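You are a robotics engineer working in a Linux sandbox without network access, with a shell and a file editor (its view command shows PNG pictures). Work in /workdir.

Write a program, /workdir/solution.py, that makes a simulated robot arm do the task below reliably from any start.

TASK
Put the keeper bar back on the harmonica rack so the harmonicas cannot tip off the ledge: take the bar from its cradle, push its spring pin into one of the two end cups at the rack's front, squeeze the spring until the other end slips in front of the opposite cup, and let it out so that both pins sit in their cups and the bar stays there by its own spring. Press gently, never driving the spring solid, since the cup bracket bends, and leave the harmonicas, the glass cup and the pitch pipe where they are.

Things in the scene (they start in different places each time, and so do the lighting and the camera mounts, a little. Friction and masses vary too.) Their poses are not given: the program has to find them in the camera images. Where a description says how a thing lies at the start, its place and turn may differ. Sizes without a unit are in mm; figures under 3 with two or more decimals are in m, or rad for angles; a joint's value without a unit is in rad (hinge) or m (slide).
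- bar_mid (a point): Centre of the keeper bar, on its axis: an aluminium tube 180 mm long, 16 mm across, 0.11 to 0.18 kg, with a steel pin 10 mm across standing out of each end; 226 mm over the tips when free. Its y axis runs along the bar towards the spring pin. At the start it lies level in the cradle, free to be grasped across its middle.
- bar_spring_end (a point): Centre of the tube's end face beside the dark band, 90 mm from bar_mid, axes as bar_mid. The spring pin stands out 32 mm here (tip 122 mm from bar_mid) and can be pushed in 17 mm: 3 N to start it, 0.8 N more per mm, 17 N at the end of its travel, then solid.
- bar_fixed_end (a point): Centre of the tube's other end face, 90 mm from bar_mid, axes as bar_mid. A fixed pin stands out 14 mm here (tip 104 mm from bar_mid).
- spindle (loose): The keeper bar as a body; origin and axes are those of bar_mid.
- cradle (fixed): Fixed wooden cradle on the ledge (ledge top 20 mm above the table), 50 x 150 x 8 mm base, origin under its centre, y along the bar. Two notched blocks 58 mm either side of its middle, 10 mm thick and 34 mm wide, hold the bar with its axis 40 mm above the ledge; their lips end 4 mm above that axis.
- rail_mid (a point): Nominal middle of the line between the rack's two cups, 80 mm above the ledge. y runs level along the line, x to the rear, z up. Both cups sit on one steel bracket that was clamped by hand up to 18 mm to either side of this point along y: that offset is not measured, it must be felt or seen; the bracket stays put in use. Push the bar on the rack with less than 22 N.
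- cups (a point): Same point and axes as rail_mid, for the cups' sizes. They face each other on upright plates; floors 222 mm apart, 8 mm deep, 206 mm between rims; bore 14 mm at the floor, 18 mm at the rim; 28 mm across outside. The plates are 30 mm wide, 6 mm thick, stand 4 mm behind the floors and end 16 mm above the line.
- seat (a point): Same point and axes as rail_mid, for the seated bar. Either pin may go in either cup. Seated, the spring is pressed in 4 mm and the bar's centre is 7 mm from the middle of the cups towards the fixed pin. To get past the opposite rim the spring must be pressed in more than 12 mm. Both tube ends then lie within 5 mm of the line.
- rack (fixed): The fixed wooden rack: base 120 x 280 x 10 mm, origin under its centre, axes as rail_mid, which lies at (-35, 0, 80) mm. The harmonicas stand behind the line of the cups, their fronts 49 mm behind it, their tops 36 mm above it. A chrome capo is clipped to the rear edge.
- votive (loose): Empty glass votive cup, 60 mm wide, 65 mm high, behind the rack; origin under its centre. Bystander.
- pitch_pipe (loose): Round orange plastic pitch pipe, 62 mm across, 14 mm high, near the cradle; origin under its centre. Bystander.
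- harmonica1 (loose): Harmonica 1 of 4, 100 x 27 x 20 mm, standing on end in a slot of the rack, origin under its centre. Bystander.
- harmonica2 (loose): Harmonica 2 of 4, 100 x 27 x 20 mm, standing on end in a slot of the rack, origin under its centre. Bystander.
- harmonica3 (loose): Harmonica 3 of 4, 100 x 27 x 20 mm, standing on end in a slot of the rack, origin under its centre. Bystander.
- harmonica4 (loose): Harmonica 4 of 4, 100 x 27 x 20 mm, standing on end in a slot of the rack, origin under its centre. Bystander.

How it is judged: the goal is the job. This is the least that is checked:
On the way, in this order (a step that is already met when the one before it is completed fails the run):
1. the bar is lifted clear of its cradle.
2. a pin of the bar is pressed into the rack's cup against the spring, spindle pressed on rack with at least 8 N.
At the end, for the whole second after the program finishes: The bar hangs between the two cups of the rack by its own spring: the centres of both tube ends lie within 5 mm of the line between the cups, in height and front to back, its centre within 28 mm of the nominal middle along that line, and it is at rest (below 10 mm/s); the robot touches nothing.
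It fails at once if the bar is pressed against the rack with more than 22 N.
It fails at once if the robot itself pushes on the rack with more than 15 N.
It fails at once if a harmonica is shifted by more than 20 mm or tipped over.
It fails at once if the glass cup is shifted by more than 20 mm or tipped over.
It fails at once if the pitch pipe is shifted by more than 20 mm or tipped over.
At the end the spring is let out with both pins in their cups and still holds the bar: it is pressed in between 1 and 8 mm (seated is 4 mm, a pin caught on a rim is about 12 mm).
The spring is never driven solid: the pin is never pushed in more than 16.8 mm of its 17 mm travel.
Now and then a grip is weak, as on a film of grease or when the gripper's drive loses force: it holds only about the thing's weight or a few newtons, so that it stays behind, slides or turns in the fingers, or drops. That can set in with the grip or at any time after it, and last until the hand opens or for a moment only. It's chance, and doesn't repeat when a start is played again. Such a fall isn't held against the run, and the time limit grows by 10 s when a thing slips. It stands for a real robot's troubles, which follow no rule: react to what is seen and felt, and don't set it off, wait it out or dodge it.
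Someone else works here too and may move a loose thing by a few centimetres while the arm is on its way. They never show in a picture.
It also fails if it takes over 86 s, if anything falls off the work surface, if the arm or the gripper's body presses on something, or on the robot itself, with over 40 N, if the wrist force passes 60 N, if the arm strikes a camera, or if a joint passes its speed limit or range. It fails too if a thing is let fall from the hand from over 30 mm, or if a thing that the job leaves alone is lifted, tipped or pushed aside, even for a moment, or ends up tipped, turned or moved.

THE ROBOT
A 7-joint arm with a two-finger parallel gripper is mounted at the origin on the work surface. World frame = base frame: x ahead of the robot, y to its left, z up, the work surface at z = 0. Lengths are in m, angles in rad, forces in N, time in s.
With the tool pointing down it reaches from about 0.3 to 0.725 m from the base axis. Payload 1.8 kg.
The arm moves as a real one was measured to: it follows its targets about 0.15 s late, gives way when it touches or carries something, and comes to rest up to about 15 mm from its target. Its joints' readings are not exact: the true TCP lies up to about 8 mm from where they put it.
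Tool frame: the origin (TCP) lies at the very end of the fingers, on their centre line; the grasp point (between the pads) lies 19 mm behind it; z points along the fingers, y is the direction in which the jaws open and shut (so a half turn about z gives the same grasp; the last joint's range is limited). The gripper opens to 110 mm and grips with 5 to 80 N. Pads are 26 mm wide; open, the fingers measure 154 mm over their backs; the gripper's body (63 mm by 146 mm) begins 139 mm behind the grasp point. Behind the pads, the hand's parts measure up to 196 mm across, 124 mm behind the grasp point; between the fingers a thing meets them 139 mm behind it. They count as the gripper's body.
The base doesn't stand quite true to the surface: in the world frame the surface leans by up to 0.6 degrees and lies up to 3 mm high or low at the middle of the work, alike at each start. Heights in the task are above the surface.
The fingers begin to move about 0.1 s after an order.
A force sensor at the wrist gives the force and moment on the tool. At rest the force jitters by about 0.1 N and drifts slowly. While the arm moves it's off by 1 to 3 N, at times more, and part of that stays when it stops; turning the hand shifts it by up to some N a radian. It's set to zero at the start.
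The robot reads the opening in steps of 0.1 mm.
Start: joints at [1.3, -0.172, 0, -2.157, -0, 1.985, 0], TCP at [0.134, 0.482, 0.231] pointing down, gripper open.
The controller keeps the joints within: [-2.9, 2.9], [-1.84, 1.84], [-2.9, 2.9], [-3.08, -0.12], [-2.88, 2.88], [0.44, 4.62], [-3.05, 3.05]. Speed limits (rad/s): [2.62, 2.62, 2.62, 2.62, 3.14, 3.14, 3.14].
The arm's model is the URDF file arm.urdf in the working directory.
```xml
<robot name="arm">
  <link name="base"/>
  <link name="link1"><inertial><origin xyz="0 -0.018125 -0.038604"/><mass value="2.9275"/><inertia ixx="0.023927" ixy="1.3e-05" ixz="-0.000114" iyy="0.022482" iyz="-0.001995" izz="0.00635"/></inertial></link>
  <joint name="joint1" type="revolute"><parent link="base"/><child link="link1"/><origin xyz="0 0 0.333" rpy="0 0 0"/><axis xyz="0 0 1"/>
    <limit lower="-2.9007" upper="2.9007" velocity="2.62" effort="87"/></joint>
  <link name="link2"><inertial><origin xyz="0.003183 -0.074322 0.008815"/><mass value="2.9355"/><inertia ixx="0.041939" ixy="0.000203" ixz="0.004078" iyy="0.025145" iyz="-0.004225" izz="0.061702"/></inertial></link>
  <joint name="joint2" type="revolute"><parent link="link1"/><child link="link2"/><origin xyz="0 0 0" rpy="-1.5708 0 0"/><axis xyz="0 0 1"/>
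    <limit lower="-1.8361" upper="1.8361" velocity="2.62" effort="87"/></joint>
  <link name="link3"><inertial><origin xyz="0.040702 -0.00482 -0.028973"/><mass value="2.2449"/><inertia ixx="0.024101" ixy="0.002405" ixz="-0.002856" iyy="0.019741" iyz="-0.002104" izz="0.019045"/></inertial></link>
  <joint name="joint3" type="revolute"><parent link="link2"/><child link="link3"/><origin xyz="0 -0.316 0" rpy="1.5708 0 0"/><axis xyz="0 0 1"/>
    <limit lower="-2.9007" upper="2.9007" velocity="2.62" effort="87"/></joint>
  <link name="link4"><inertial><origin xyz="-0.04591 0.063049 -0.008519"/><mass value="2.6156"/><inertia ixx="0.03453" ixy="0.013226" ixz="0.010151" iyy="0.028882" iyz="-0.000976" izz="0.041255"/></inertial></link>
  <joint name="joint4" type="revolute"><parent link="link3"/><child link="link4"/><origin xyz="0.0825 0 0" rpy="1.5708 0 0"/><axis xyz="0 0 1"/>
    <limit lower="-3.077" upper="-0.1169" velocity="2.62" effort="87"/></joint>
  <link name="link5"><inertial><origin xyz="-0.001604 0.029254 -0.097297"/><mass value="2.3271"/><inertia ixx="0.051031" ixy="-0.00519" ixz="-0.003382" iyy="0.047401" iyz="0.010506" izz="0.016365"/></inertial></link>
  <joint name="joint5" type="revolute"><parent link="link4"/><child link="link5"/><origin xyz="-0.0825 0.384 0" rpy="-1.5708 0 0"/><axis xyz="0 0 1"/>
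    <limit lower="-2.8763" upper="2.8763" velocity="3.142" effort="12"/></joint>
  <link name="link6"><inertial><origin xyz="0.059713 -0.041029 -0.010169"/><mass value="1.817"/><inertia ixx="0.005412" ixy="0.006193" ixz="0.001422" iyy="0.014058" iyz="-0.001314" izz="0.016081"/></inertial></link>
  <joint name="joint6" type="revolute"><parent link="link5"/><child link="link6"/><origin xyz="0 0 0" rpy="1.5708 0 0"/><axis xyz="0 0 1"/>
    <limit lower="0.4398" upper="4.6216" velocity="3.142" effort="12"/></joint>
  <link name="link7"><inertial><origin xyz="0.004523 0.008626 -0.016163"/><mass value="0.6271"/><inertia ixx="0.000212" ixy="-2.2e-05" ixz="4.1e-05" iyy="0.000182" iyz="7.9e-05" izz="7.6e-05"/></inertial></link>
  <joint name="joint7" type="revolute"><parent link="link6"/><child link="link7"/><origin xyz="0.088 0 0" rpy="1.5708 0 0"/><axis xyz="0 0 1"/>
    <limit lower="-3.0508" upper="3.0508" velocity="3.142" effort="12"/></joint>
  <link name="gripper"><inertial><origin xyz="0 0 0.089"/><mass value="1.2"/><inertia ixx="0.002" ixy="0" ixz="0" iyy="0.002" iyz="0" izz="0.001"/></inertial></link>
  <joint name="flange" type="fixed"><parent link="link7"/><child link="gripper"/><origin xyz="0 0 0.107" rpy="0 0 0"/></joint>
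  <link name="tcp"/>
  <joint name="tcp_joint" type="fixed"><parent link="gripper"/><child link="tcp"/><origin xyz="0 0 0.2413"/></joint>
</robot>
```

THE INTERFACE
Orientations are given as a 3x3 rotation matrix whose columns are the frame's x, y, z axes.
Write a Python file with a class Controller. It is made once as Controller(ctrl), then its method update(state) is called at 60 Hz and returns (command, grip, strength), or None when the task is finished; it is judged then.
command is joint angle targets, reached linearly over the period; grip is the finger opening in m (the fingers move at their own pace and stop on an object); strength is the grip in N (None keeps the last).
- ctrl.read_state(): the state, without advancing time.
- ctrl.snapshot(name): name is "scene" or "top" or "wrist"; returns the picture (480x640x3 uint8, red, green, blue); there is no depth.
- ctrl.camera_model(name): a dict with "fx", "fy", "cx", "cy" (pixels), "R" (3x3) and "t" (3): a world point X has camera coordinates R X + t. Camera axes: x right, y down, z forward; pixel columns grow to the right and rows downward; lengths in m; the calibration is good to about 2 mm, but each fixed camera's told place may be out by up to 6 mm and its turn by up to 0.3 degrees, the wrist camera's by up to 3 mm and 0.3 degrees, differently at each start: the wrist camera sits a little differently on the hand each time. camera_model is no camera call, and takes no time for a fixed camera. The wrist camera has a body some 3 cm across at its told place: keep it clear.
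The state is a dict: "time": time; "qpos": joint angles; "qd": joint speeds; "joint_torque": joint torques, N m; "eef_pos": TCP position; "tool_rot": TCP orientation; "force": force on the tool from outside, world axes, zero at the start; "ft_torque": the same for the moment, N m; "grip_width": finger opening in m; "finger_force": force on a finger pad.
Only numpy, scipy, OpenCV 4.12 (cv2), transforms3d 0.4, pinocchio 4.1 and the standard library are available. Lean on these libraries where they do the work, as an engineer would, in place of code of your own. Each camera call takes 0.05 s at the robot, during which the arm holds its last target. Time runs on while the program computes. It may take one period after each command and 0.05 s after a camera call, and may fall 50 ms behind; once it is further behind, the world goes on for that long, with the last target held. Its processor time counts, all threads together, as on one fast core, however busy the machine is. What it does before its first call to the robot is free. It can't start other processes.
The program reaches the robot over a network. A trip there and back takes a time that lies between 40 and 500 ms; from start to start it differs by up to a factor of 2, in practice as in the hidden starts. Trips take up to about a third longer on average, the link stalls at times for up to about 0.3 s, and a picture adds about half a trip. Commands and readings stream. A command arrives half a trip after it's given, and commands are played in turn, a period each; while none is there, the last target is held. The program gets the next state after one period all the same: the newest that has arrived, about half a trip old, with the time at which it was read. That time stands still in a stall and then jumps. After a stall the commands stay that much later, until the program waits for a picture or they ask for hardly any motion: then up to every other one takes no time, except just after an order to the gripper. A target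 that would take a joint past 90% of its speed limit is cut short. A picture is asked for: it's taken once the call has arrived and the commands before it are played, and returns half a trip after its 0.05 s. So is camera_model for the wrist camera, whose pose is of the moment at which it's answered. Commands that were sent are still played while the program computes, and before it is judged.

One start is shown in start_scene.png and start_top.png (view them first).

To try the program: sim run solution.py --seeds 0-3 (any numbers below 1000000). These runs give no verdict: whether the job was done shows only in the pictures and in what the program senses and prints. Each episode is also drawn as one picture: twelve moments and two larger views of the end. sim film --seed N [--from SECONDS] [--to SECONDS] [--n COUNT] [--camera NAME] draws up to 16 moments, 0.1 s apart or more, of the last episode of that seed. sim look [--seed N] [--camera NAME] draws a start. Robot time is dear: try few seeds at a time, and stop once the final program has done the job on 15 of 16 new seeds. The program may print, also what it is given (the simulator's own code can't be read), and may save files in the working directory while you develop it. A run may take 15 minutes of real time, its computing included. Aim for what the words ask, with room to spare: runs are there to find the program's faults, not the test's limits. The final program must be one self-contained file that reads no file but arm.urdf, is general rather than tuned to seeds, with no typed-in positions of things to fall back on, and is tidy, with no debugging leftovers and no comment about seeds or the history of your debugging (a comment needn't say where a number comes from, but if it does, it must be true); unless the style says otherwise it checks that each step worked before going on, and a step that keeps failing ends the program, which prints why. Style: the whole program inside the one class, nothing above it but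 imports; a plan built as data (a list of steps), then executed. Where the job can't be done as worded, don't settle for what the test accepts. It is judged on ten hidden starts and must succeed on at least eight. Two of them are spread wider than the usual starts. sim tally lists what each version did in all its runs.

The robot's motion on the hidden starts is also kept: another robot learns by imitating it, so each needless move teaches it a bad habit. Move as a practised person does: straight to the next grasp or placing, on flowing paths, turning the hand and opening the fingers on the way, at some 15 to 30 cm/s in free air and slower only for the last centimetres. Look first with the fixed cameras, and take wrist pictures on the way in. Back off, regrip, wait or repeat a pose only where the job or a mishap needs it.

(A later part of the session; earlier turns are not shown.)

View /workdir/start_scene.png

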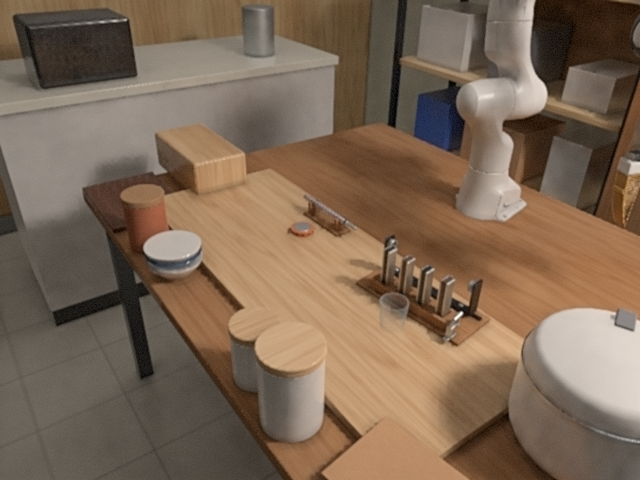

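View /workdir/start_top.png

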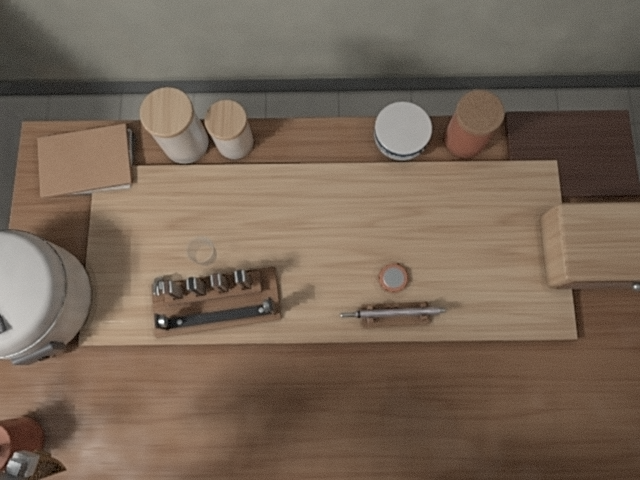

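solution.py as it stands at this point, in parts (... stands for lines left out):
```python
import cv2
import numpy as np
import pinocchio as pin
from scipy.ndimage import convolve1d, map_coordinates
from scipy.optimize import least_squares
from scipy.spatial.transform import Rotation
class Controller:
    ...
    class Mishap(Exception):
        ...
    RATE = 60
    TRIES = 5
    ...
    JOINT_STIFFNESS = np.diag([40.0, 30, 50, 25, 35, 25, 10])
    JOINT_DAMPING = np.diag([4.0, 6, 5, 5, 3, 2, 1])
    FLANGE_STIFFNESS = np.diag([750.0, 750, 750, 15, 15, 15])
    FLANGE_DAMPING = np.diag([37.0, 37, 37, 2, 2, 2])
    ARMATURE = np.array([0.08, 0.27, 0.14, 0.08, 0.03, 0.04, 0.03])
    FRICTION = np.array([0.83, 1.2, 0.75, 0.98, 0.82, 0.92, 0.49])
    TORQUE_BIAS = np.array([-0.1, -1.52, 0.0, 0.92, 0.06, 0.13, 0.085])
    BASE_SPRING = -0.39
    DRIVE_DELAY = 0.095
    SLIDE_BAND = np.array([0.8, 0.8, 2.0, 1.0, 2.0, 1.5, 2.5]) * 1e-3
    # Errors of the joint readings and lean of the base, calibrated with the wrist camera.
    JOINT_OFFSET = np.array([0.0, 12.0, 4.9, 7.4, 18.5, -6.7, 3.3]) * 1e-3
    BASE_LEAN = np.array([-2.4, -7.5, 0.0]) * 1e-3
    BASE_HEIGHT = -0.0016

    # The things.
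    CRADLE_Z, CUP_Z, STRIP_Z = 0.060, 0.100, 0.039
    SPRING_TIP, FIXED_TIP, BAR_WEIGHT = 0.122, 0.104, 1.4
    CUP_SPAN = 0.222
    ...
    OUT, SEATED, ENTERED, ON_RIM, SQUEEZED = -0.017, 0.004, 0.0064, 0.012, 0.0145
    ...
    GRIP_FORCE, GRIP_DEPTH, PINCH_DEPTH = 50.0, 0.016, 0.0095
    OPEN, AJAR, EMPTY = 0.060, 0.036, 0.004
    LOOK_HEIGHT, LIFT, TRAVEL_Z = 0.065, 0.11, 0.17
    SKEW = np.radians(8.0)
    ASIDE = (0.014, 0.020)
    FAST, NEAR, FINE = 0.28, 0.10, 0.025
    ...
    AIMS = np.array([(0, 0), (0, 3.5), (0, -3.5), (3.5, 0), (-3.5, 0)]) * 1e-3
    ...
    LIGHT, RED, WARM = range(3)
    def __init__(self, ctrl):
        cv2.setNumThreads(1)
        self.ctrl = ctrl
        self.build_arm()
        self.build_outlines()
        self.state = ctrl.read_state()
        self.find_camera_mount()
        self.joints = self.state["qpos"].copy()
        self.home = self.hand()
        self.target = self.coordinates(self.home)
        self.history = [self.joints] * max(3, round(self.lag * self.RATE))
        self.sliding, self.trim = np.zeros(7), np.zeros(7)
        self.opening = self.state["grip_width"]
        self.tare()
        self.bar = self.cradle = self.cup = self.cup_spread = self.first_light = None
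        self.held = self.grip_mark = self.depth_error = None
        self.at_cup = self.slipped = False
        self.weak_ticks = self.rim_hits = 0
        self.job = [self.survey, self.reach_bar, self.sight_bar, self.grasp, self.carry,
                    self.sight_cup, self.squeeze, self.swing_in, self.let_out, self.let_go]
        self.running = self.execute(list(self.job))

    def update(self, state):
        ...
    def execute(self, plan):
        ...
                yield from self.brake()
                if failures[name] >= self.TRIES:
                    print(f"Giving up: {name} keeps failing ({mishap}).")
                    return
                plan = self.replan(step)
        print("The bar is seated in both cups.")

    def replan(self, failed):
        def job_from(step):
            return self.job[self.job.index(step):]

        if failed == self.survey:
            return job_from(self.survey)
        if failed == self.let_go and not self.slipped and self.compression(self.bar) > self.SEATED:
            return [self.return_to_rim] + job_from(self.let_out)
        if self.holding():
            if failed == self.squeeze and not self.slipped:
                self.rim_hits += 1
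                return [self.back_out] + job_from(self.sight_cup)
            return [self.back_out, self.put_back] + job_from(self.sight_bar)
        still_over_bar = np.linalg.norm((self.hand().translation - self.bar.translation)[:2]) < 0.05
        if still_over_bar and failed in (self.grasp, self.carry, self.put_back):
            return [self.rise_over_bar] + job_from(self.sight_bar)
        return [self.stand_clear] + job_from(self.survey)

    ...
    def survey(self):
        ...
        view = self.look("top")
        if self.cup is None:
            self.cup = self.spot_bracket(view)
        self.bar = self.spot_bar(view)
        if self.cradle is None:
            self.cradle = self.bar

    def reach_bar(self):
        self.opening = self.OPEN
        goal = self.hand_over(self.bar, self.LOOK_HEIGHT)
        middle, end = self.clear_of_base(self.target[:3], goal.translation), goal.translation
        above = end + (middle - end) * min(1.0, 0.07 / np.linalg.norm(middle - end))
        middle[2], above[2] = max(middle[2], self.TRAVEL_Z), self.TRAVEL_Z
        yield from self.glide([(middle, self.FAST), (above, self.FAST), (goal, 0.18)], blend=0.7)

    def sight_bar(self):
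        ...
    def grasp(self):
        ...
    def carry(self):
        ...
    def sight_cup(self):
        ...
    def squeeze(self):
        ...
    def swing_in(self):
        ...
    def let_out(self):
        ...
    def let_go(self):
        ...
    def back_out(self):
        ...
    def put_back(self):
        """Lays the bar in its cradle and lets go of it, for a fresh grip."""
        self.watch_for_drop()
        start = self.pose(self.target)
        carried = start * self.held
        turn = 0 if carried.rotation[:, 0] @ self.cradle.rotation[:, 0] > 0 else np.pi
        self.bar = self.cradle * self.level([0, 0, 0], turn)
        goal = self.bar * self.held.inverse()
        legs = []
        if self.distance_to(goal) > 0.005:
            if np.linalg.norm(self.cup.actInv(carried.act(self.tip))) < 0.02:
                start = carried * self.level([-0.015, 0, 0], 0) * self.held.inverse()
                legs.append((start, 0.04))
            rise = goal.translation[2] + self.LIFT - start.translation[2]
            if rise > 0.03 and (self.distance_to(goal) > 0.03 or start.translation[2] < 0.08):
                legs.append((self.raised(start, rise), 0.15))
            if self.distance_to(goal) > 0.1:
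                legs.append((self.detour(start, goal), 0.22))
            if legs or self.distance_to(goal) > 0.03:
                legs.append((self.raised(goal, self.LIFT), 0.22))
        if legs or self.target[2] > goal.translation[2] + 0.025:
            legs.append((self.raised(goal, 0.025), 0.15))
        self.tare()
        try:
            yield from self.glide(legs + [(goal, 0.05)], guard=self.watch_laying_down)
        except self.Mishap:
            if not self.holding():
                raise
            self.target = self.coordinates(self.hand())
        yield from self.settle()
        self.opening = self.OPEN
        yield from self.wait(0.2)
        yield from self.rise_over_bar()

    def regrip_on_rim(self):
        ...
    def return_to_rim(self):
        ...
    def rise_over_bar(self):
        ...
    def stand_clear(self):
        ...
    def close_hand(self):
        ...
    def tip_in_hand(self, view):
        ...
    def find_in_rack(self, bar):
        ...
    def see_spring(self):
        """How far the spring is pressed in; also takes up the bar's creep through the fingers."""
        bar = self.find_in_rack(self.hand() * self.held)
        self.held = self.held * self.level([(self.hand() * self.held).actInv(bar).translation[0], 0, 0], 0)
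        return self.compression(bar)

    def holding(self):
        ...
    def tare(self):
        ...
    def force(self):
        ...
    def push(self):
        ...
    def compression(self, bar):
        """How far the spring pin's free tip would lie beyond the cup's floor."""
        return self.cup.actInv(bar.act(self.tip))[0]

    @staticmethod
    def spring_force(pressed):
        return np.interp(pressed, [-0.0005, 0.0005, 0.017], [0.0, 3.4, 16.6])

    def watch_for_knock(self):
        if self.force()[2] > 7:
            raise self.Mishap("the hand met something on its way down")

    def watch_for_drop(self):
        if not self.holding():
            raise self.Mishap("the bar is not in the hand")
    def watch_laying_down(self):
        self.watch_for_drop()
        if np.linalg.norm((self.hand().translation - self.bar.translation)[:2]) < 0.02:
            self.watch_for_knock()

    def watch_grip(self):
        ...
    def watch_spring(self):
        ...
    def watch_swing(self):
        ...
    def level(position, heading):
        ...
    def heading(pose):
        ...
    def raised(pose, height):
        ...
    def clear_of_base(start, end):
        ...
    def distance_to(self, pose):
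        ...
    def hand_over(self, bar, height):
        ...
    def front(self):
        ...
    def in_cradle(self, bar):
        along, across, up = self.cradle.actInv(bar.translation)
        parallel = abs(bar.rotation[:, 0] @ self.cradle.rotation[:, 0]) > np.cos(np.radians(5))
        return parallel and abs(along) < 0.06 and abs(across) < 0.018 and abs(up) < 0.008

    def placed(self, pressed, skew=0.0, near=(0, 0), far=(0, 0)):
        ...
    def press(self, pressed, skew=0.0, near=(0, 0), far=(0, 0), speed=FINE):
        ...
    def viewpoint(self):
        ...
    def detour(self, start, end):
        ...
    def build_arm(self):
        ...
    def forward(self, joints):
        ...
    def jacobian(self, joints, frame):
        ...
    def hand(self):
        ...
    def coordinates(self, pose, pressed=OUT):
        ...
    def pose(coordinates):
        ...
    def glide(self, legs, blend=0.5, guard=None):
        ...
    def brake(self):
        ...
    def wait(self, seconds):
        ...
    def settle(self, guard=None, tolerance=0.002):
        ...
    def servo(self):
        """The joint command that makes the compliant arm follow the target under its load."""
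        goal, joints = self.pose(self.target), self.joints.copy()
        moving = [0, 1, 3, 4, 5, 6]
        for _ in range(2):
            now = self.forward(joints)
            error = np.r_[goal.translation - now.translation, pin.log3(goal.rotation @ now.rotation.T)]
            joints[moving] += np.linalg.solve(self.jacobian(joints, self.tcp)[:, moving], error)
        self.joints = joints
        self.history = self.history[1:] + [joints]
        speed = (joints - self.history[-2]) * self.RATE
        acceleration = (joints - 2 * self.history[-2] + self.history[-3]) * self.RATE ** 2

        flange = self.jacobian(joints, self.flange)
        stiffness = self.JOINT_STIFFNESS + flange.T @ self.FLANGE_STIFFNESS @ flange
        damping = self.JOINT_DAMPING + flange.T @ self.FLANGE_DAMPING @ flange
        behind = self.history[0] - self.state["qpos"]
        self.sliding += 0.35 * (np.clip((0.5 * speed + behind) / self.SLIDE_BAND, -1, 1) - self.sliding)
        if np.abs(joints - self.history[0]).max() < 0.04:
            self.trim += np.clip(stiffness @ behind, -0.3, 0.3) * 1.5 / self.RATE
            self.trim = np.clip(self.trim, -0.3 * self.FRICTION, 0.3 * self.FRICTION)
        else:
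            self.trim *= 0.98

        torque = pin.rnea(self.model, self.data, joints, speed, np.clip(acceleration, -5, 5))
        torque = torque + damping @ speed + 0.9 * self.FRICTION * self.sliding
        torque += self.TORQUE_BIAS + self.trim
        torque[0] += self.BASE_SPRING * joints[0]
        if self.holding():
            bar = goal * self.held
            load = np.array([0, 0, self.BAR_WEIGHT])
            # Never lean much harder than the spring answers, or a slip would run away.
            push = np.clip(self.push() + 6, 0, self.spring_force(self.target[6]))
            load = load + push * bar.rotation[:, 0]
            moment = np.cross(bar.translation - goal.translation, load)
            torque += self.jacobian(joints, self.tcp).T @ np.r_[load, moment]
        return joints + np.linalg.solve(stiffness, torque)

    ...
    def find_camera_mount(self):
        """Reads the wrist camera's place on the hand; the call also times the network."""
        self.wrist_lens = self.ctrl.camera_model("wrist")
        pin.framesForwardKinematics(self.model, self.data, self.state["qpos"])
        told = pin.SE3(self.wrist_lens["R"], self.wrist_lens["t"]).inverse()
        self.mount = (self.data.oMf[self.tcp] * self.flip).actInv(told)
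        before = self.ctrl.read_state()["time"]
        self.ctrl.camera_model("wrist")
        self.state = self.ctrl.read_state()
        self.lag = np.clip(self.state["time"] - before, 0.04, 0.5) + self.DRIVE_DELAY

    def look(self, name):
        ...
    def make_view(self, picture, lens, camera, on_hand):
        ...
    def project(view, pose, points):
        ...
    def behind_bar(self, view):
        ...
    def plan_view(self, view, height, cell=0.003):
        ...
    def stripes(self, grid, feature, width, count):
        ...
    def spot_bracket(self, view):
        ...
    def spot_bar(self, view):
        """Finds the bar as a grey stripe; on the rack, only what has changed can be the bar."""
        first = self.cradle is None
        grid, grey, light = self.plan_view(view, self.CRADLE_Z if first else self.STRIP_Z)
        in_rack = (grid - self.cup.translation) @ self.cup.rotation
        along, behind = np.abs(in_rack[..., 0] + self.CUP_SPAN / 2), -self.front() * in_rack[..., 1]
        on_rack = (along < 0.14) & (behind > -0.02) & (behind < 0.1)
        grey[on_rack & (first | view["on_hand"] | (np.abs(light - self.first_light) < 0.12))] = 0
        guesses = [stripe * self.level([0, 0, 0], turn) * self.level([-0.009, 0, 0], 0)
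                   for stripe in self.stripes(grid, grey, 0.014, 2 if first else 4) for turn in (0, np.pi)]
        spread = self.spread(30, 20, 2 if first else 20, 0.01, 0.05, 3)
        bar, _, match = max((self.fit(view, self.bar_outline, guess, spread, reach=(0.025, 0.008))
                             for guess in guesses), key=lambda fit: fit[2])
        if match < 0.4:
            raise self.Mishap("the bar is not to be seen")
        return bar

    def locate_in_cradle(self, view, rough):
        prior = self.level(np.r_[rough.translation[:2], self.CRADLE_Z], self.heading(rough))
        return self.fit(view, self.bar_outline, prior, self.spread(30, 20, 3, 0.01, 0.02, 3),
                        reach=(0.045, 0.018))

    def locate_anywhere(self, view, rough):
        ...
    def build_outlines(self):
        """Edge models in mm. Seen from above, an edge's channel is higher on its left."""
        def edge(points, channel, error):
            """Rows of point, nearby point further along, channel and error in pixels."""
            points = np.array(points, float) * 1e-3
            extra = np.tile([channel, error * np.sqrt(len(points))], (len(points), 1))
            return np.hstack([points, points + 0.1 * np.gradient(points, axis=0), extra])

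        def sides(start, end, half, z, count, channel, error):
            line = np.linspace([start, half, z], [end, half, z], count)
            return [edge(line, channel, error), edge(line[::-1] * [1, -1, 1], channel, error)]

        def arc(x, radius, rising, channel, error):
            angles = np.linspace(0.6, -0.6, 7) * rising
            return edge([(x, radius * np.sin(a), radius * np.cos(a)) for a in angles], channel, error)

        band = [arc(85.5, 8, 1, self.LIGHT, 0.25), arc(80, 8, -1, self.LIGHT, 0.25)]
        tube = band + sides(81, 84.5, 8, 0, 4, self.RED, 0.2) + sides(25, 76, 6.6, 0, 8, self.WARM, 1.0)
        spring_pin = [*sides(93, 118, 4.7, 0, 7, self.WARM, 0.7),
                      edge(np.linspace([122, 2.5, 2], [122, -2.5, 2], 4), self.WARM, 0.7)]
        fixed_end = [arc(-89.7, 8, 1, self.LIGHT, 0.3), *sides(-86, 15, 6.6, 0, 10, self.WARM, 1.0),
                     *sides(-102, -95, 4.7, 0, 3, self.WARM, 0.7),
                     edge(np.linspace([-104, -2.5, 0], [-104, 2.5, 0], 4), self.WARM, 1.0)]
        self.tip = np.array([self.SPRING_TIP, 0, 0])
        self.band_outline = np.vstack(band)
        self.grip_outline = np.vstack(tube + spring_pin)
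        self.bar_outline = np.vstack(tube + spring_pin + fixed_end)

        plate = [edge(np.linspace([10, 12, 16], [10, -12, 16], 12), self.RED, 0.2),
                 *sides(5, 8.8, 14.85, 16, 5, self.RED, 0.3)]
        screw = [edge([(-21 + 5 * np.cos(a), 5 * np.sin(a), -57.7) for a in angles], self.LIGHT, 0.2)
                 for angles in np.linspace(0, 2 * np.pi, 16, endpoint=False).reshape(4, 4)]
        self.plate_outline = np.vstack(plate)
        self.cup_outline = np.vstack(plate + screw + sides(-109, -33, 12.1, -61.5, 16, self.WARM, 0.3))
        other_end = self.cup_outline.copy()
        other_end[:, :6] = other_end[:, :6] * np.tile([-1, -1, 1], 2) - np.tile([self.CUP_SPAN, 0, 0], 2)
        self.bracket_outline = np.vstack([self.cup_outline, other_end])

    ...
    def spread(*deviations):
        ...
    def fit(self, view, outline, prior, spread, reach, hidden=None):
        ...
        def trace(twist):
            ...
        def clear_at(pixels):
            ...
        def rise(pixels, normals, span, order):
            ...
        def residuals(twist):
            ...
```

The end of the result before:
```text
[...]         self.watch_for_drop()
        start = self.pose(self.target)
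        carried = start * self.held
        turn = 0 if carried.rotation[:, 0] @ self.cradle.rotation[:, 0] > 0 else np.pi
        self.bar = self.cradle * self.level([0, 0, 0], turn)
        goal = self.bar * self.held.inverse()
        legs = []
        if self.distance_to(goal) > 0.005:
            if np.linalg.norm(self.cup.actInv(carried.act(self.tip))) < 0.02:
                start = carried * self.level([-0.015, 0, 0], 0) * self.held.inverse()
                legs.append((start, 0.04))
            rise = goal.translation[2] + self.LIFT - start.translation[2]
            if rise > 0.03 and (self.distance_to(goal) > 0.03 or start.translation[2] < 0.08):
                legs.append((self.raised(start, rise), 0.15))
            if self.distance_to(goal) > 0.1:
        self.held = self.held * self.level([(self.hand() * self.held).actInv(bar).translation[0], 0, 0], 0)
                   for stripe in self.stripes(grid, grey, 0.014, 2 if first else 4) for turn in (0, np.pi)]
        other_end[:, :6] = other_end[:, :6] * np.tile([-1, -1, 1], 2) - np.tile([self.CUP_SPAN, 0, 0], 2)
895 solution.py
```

```bash
cd /workdir; python - <<'E'
s=open('solution.py').read()
def R(a,b):
    global s
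    assert s.count(a)==1,(s.count(a),a); s=s.replace(a,b)
R("""        self.bar = self.cradle = self.cup = self.cup_spread = self.first_light = None
        self.held = self.grip_mark = self.depth_error = None
        self.at_cup = self.slipped = False
""","""        self.bar = None          # where the bar lay when it was last seen or laid down
        self.cradle = None       # the pose of a bar that lies in the cradle
        self.cup = self.cup_spread = None
        self.held = None         # the bar's pose in the hand
        self.grip_mark = None    # the spring pin's tip in the hand, as seen right after gripping
        self.depth_error = None  # how much too high the wrist camera sees things
        self.first_light = None  # the plan view's brightness at the start
        self.at_cup = self.slipped = False
""")
R("""        self.held = self.held * self.level([(self.hand() * self.held).actInv(bar).translation[0], 0, 0], 0)
""","""        self.held = self.hand().actInv(bar)
""")
R("""                   for stripe in self.stripes(grid, grey, 0.014, 2 if first else 4) for turn in (0, np.pi)]""","""                   for stripe in self.stripes(grid, grey, 0.014, 2 if first else 4)
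                   for turn in (0, np.pi)]""")
R("""        other_end[:, :6] = other_end[:, :6] * np.tile([-1, -1, 1], 2) - np.tile([self.CUP_SPAN, 0, 0], 2)""","""        other_end[:, :6] *= np.tile([-1, -1, 1], 2)
        other_end[:, [0, 3]] -= self.CUP_SPAN""")
R("""    def watch_for_knock(self):
        if self.force()[2] > 7:""","""    def watch_for_knock(self, limit=7.0):
        if self.force()[2] > limit:""")
R("""        self.watch_for_drop()
        if np.linalg.norm((self.hand().translation - self.bar.translation)[:2]) < 0.02:
            self.watch_for_knock()""","""        self.watch_for_drop()
        offset = (self.hand() * self.held).translation - self.bar.translation
        if np.linalg.norm(offset[:2]) < 0.02:
            self.watch_for_knock(7.0 if offset[2] < 0.025 else 12.0)""")
R("abs(across) < 0.018","abs(across) < 0.022"); R("reach=(0.045, 0.018)","reach=(0.045, 0.022)")
R("# Errors of the joint readings and lean of the base, calibrated with the wrist camera.","# Errors of the joint readings and stance of the base, from wrist pictures and touches.")
R('''    def reach_bar(self):
''','''    def reach_bar(self):
        """Passes over the rack's height to a place above the bar, setting the fingers on the way."""
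''')
R('''    def replan(self, failed):
''','''    def replan(self, failed):
        """The steps that lead from a mishap back into the job."""
''')
R("""        self.sliding += 0.35""","""        # Friction is offset in the direction each joint has to go; trim takes up what is left.
        self.sliding += 0.35""")
R("self.mount = (self.data","self.mount = (self.data")
open('solution.py','w').write(s)
E
sed -n '345,640p' solution.py; python -c "import ast;t=ast.parse(open('solution.py').read());print([type(n).__name__ for n in t.body])"; sim run solution.py --seeds 2000-2007
```

```text
            yield from self.glide(legs + [(goal, 0.05)], guard=self.watch_laying_down)
        except self.Mishap:
            if not self.holding():
                raise
            self.target = self.coordinates(self.hand())
        yield from self.settle()
        self.opening = self.OPEN
        yield from self.wait(0.2)
        yield from self.rise_over_bar()

    def regrip_on_rim(self):
        """Opens and shuts the hand while the spring jams the bar against the rim."""
        self.target = self.coordinates(self.hand())
        self.opening = self.AJAR
        yield from self.wait(self.lag + 0.15)
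        yield from self.close_hand()
        self.see_spring()

    def return_to_rim(self):
        """Takes hold again of a bar that was left jammed against the rim."""
        goal = self.bar * self.held.inverse()
        yield from self.glide([(self.raised(goal, 0.03), 0.15), (goal, 0.07)])
        yield from self.close_hand()
        self.see_spring()

    def rise_over_bar(self):
        self.opening = self.OPEN
        start = self.pose(self.target)
        up = self.raised(start, max(0.0, self.bar.translation[2] + 0.03 - start.translation[2]))
        yield from self.glide([(up, 0.15), (self.hand_over(self.bar, self.LOOK_HEIGHT), 0.15)])

    def stand_clear(self):
        """Takes the empty hand out of the top camera's view of the ledge."""
        self.at_cup, self.opening = False, self.AJAR
        up = self.raised(self.pose(self.target), self.home.translation[2] - self.target[2])
        middle = self.clear_of_base(up.translation, self.home.translation)
        yield from self.glide([(up, 0.2), (middle, self.FAST), (self.home, self.FAST)], blend=0.7)

    # ---------------------------------------------------------------- grip and feel

    def close_hand(self):
        """Shuts the fingers on the bar, anew if the grip is weak, and returns a picture of it."""
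        for _ in range(self.TRIES):
            self.opening = 0.0
            for _ in range(round((self.lag + 0.5) * self.RATE)):
                yield
                if not self.weak_ticks:
                    break
            view = self.look("wrist")
            yield
            if self.state["grip_width"] < self.EMPTY:
                raise self.Mishap("the fingers closed on nothing")
            if not self.weak_ticks:
                self.slipped = False
                return view
            print(f"{self.state['time']:.1f} s: the grip is weak, gripping again")
            self.opening = self.AJAR
            yield from self.wait(self.lag + 0.15)
        raise self.Mishap("the grip stays weak")

    def tip_in_hand(self, view):
        """Where the picture puts the spring pin's tip, in the hand's frame."""
        bar, _, match = self.fit(view, self.grip_outline, self.hand() * self.held,
                                 self.spread(3, 0.3, 1, 0.01, 2, 0.1), reach=(0.005, 0.001))
        if match < 0.5:
            raise self.Mishap("the bar has turned in the fingers")
        return self.hand().actInv(bar.act(self.tip))

    def find_in_rack(self, bar):
        """Measures the cup afresh, and how far along the line of this pose the tube lies."""
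        view = self.look("wrist")
        cup, spread, match = self.fit(view, self.plate_outline, self.cup,
                                      self.cup_spread + self.spread(1, 0.4, 0.01, 0.01, 0.01, 0.01),
                                      reach=(0.003, 0.002))
        if match > 0.6:
            self.cup, self.cup_spread = cup, spread
        midway = bar * self.level([0.008 - self.compression(bar), 0, 0], 0)
        bar, _, match = self.fit(view, self.band_outline, midway,
                                 self.spread(10, 0.01, 0.01, 0.01, 0.01, 0.01), reach=(0.012, 0))
        if match < 0.5:
            self.slipped = True
            raise self.Mishap("the bar's band is not at the cup")
        return bar

    def see_spring(self):
        """How far the spring is pressed in; also takes up the bar's creep through the fingers."""
        bar = self.find_in_rack(self.hand() * self.held)
        self.held = self.hand().actInv(bar)
        return self.compression(bar)

    def holding(self):
        return self.held is not None and self.opening == 0 and self.state["grip_width"] > self.EMPTY

    def tare(self):
        self.force_zero = self.state["force"].copy()

    def force(self):
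        return self.state["force"] - self.force_zero

    def push(self):
        """The force with which the hand pushes along the bar, towards the spring pin."""
        return -self.force() @ self.hand().rotation[:, 0]

    def compression(self, bar):
        """How far the spring pin's free tip would lie beyond the cup's floor."""
        return self.cup.actInv(bar.act(self.tip))[0]

    @staticmethod
    def spring_force(pressed):
        return np.interp(pressed, [-0.0005, 0.0005, 0.017], [0.0, 3.4, 16.6])

    def watch_for_knock(self, limit=7.0):
        if self.force()[2] > limit:
            raise self.Mishap("the hand met something on its way down")

    def watch_for_drop(self):
        if not self.holding():
            raise self.Mishap("the bar is not in the hand")

    def watch_laying_down(self):
        self.watch_for_drop()
        offset = (self.hand() * self.held).translation - self.bar.translation
        if np.linalg.norm(offset[:2]) < 0.02:
            self.watch_for_knock(7.0 if offset[2] < 0.025 else 12.0)

    def watch_grip(self):
        self.watch_for_drop()
        if self.weak_ticks > 0.2 * self.RATE:
            self.slipped = True
            raise self.Mishap("the grip has gone weak")

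    def watch_spring(self):
        """Compares the force along the bar with what the spring should give."""
        self.watch_grip()
        tip = self.cup.actInv((self.hand() * self.held).act(self.tip))
        if np.linalg.norm(tip[1:]) > 0.012:
            return
        if self.push() > min(self.spring_force(tip[0] + 0.0015) + 3, 17.5):
            raise self.Mishap("the spring pin met the rim")
        if tip[0] > 0.002 and self.push() < self.spring_force(0.7 * tip[0] - 0.001) - 2.5:
            self.slipped = True
            raise self.Mishap("the bar slides in the fingers")

    def watch_swing(self):
        """A slip ends the swing only while the fixed pin is still beside its cup."""
        self.watch_for_drop()
        if self.push() < 0.6 * self.spring_force(self.SQUEEZED) and not self.slipped:
            self.slipped = True
            far = self.cup.actInv((self.hand() * self.held).act(np.array([-self.FIXED_TIP, 0, 0])))
            if abs(far[1]) > 0.016:
                raise self.Mishap("the bar slides in the fingers")
        if abs(self.force() @ self.cup.rotation[:, 1]) > 8 and not self.slipped:
            raise self.Mishap("the fixed pin met the side of its cup")

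    # ---------------------------------------------------------------- where the hand goes

    @staticmethod
    def level(position, heading):
        return pin.SE3(pin.rpy.rpyToMatrix(0, 0, heading), np.array(position, float))

    @staticmethod
    def heading(pose):
        return np.arctan2(pose.rotation[1, 0], pose.rotation[0, 0])

    @staticmethod
    def raised(pose, height):
        return pin.SE3(pose.rotation, pose.translation + [0, 0, height])

    @staticmethod
    def clear_of_base(start, end):
        """The point half way between two places, moved out if it is near the robot's base."""
        middle = (start + end) / 2
        middle[:2] *= max(1.0, 0.38 / np.linalg.norm(middle[:2]))
        return middle

    def distance_to(self, pose):
        return np.linalg.norm(self.target[:2] - pose.translation[:2])

    def hand_over(self, bar, height):
        return self.level(bar.translation + [0, 0, height], self.heading(bar))

    def front(self):
        """The sign of the cup frame's y on the rack's front side, which faces the robot."""
        return -np.sign(self.cup.rotation[:2, 1] @ self.cup.translation[:2])

    def in_cradle(self, bar):
        along, across, up = self.cradle.actInv(bar.translation)
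        parallel = abs(bar.rotation[:, 0] @ self.cradle.rotation[:, 0]) > np.cos(np.radians(5))
        return parallel and abs(along) < 0.06 and abs(across) < 0.022 and abs(up) < 0.008

    def placed(self, pressed, skew=0.0, near=(0, 0), far=(0, 0)):
        """The hand's pose that presses the spring in so far, the fixed end skewed to the front.

        near and far move the spring end and the fixed end by (to the front, up).
        """
        side = self.front()
        length = self.SPRING_TIP + self.FIXED_TIP - self.SQUEEZED
        turn = pin.rpy.rpyToMatrix(0, far[1] / length, -side * (skew + far[0] / length))
        pivot = self.level(self.cup.translation, self.heading(self.cup))
        pivot = pivot * pin.SE3(turn, np.array([0, side * near[0], near[1]], float))
        return pivot * self.level([pressed - self.SPRING_TIP, 0, 0], 0) * self.held.inverse()

    def press(self, pressed, skew=0.0, near=(0, 0), far=(0, 0), speed=FINE):
        """A leg of a path on which the arm bears the spring's force."""
        return self.placed(pressed, skew, near, far), speed, pressed

    def viewpoint(self):
        """The hand's pose from which the camera sees the cup and the bracket past the bar."""
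        return self.placed(0.008, self.SKEW, (0.040, 0.055))

    def detour(self, start, end):
        """A high point half way between two poses that lies in front of the line of the cups."""
        middle = (start.translation + end.translation) / 2
        forward = self.front() * self.cup.rotation[:, 1]
        middle += forward * max(0.0, 0.02 - forward @ (middle - self.cup.translation))
        return np.r_[middle[:2], self.TRAVEL_Z - 0.005]

    # ---------------------------------------------------------------- motion

    def build_arm(self):
        self.model = pin.buildModelFromUrdf("arm.urdf")
        self.model.gravity.setZero()
        self.model.armature[:] = self.ARMATURE
        self.surface = pin.SE3(pin.exp3(self.BASE_LEAN), np.array([0, 0, self.BASE_HEIGHT]))
        self.data = self.model.createData()
        self.tcp, self.flange = self.model.getFrameId("tcp"), self.model.getFrameId("gripper")
        self.flip = pin.SE3(np.diag([1.0, -1, -1]), np.zeros(3))

    def forward(self, joints):
        pin.framesForwardKinematics(self.model, self.data, joints + self.JOINT_OFFSET)
        return self.surface * self.data.oMf[self.tcp] * self.flip

    def jacobian(self, joints, frame):
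        return pin.computeFrameJacobian(self.model, self.data, joints, frame,
                                        pin.LOCAL_WORLD_ALIGNED)

    def hand(self):
        return self.forward(self.state["qpos"])

    def coordinates(self, pose, pressed=OUT):
        """Position, heading (within the last joint's reach), pitch, roll and the spring's load."""
        angles = Rotation.from_matrix(pose.rotation).as_euler("ZYX")
        bearing = np.arctan2(pose.translation[1], pose.translation[0])
        angles[0] = bearing + np.clip((angles[0] - bearing + np.pi) % (2 * np.pi) - np.pi, -3.0, 3.0)
        return np.r_[pose.translation, angles, pressed]

    @staticmethod
    def pose(coordinates):
        return pin.SE3(pin.rpy.rpyToMatrix(*coordinates[5:2:-1]), coordinates[:3].copy())

    def glide(self, legs, blend=0.5, guard=None):
        """Moves through (pose or passing point, speed[, pressed]) legs, rounding the corners."""
        points = np.array([self.target] + [
            self.coordinates(goal, *load) if isinstance(goal, pin.SE3) else np.r_[goal, [np.nan] * 4]
            for goal, _, *load in legs])
        lengths = np.linalg.norm(np.diff(points[:, :3], axis=0), axis=1) + 1e-6
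        along, posed = np.r_[0, np.cumsum(lengths)], np.isfinite(points[:, 3])
        for axis in range(3, 7):
            points[:, axis] = np.interp(along, along[posed], points[posed, axis])
        turns = np.linalg.norm(np.diff(points[:, 3:6], axis=0), axis=1)
        speeds = np.array([leg[1] for leg in legs])
        times = np.r_[0, np.cumsum(np.maximum(lengths / speeds, turns / np.minimum(1.2, 8 * speeds)))]
        ticks = np.arange(-blend / 2, times[-1] + blend / 2, 1 / self.RATE)
        path = np.stack([np.interp(ticks, times, column) for column in points.T], axis=1)
        window = np.hanning(2 * round(blend * self.RATE / 2) + 1)
        for self.target in convolve1d(path, window / window.sum(), axis=0, mode="nearest"):
            yield
            if guard:
                guard()

    def brake(self):
        step = self.coordinates(self.forward(self.history[-1])) \
            - self.coordinates(self.forward(self.history[-2]))
        while np.abs(step).max() > 5e-5:
            step = step * 0.75
            self.target = self.target + step
            yield

    def wait(self, seconds):
        for _ in range(round(seconds * self.RATE)):
            yield

    def settle(self, guard=None, tolerance=0.002):
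        """Waits, briefly at most, until the arm has arrived and stands."""
        recent = []
        yield from self.wait(0.05)
        for _ in range(round(0.7 * self.RATE)):
            yield
            if guard:
                guard()
            if not recent or self.state["time"] > recent[-1][0]:
                recent.append((self.state["time"], self.hand().translation))
                error = np.linalg.norm(recent[-1][1] - self.target[:3])
                if len(recent) > 4 and error < tolerance \
                        and np.linalg.norm(recent[-1][1] - recent[-5][1]) < 0.0003:
                    return
['Import', 'Import', 'Import', 'ImportFrom', 'ImportFrom', 'ImportFrom', 'ClassDef']
seed 2000: ran (18.19 s, 0.42 s of it while the program computed)
  peaks (forces smoothed over 0.04 s; joint_speed as a share of its limit): {'wrist_N': 14.6, 'joint_speed': 0.22}
  printed:
    The bar is seated in both cups.
seed 2001: ran (18.79 s, 0.56 s of it while the program computed)
  peaks (forces smoothed over 0.04 s; joint_speed as a share of its limit): {'wrist_N': 14.34, 'joint_speed': 0.29}
  printed:
    The bar is seated in both cups.
seed 2002: ran (18.55 s, 0.46 s of it while the program computed)
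  peaks (forces smoothed over 0.04 s; joint_speed as a share of its limit): {'wrist_N': 14.22, 'joint_speed': 0.22}
  printed:
    The bar is seated in both cups.
seed 2003: ran (18.86 s, 0.39 s of it while the program computed)
  peaks (forces smoothed over 0.04 s; joint_speed as a share of its limit): {'wrist_N': 14.58, 'joint_speed': 0.3}
  printed:
    The bar is seated in both cups.
seed 2004: ran (17.37 s, 0.53 s of it while the program computed)
  peaks (forces smoothed over 0.04 s; joint_speed as a share of its limit): {'wrist_N': 14.51, 'joint_speed': 0.25}
  printed:
    The bar is seated in both cups.
seed 2005: ran (17.97 s, 0.49 s of it while the program computed)
  peaks (forces smoothed over 0.04 s; joint_speed as a share of its limit): {'wrist_N': 14.82, 'joint_speed': 0.28}
  printed:
    The bar is seated in both cups.
seed 2006: ran (18.62 s, 0.53 s of it while the program computed)
  peaks (forces smoothed over 0.04 s; joint_speed as a share of its limit): {'wrist_N': 14.83, 'joint_speed': 0.26}
  printed:
    The bar is seated in both cups.
seed 2007: ran (19.01 s, 0.39 s of it while the program computed)
  peaks (forces smoothed over 0.04 s; joint_speed as a share of its limit): {'wrist_N': 14.05, 'joint_speed': 0.31}
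  printed:
    5.8 s: the grip is weak, gripping again
    The bar is seated in both cups.
seed 2000 drawn, picture: /workdir/pics/film_35_2000.png
seed 2001 drawn, picture: /workdir/pics/film_35_2001.png
seed 2002 drawn, picture: /workdir/pics/film_35_2002.png
seed 2003 drawn, picture: /workdir/pics/film_35_2003.png
seed 2004 drawn, picture: /workdir/pics/film_35_2004.png
seed 2005 drawn, picture: /workdir/pics/film_35_2005.png
seed 2006 drawn, picture: /workdir/pics/film_35_2006.png
seed 2007 drawn, picture: /workdir/pics/film_35_2007.png
8 run
```

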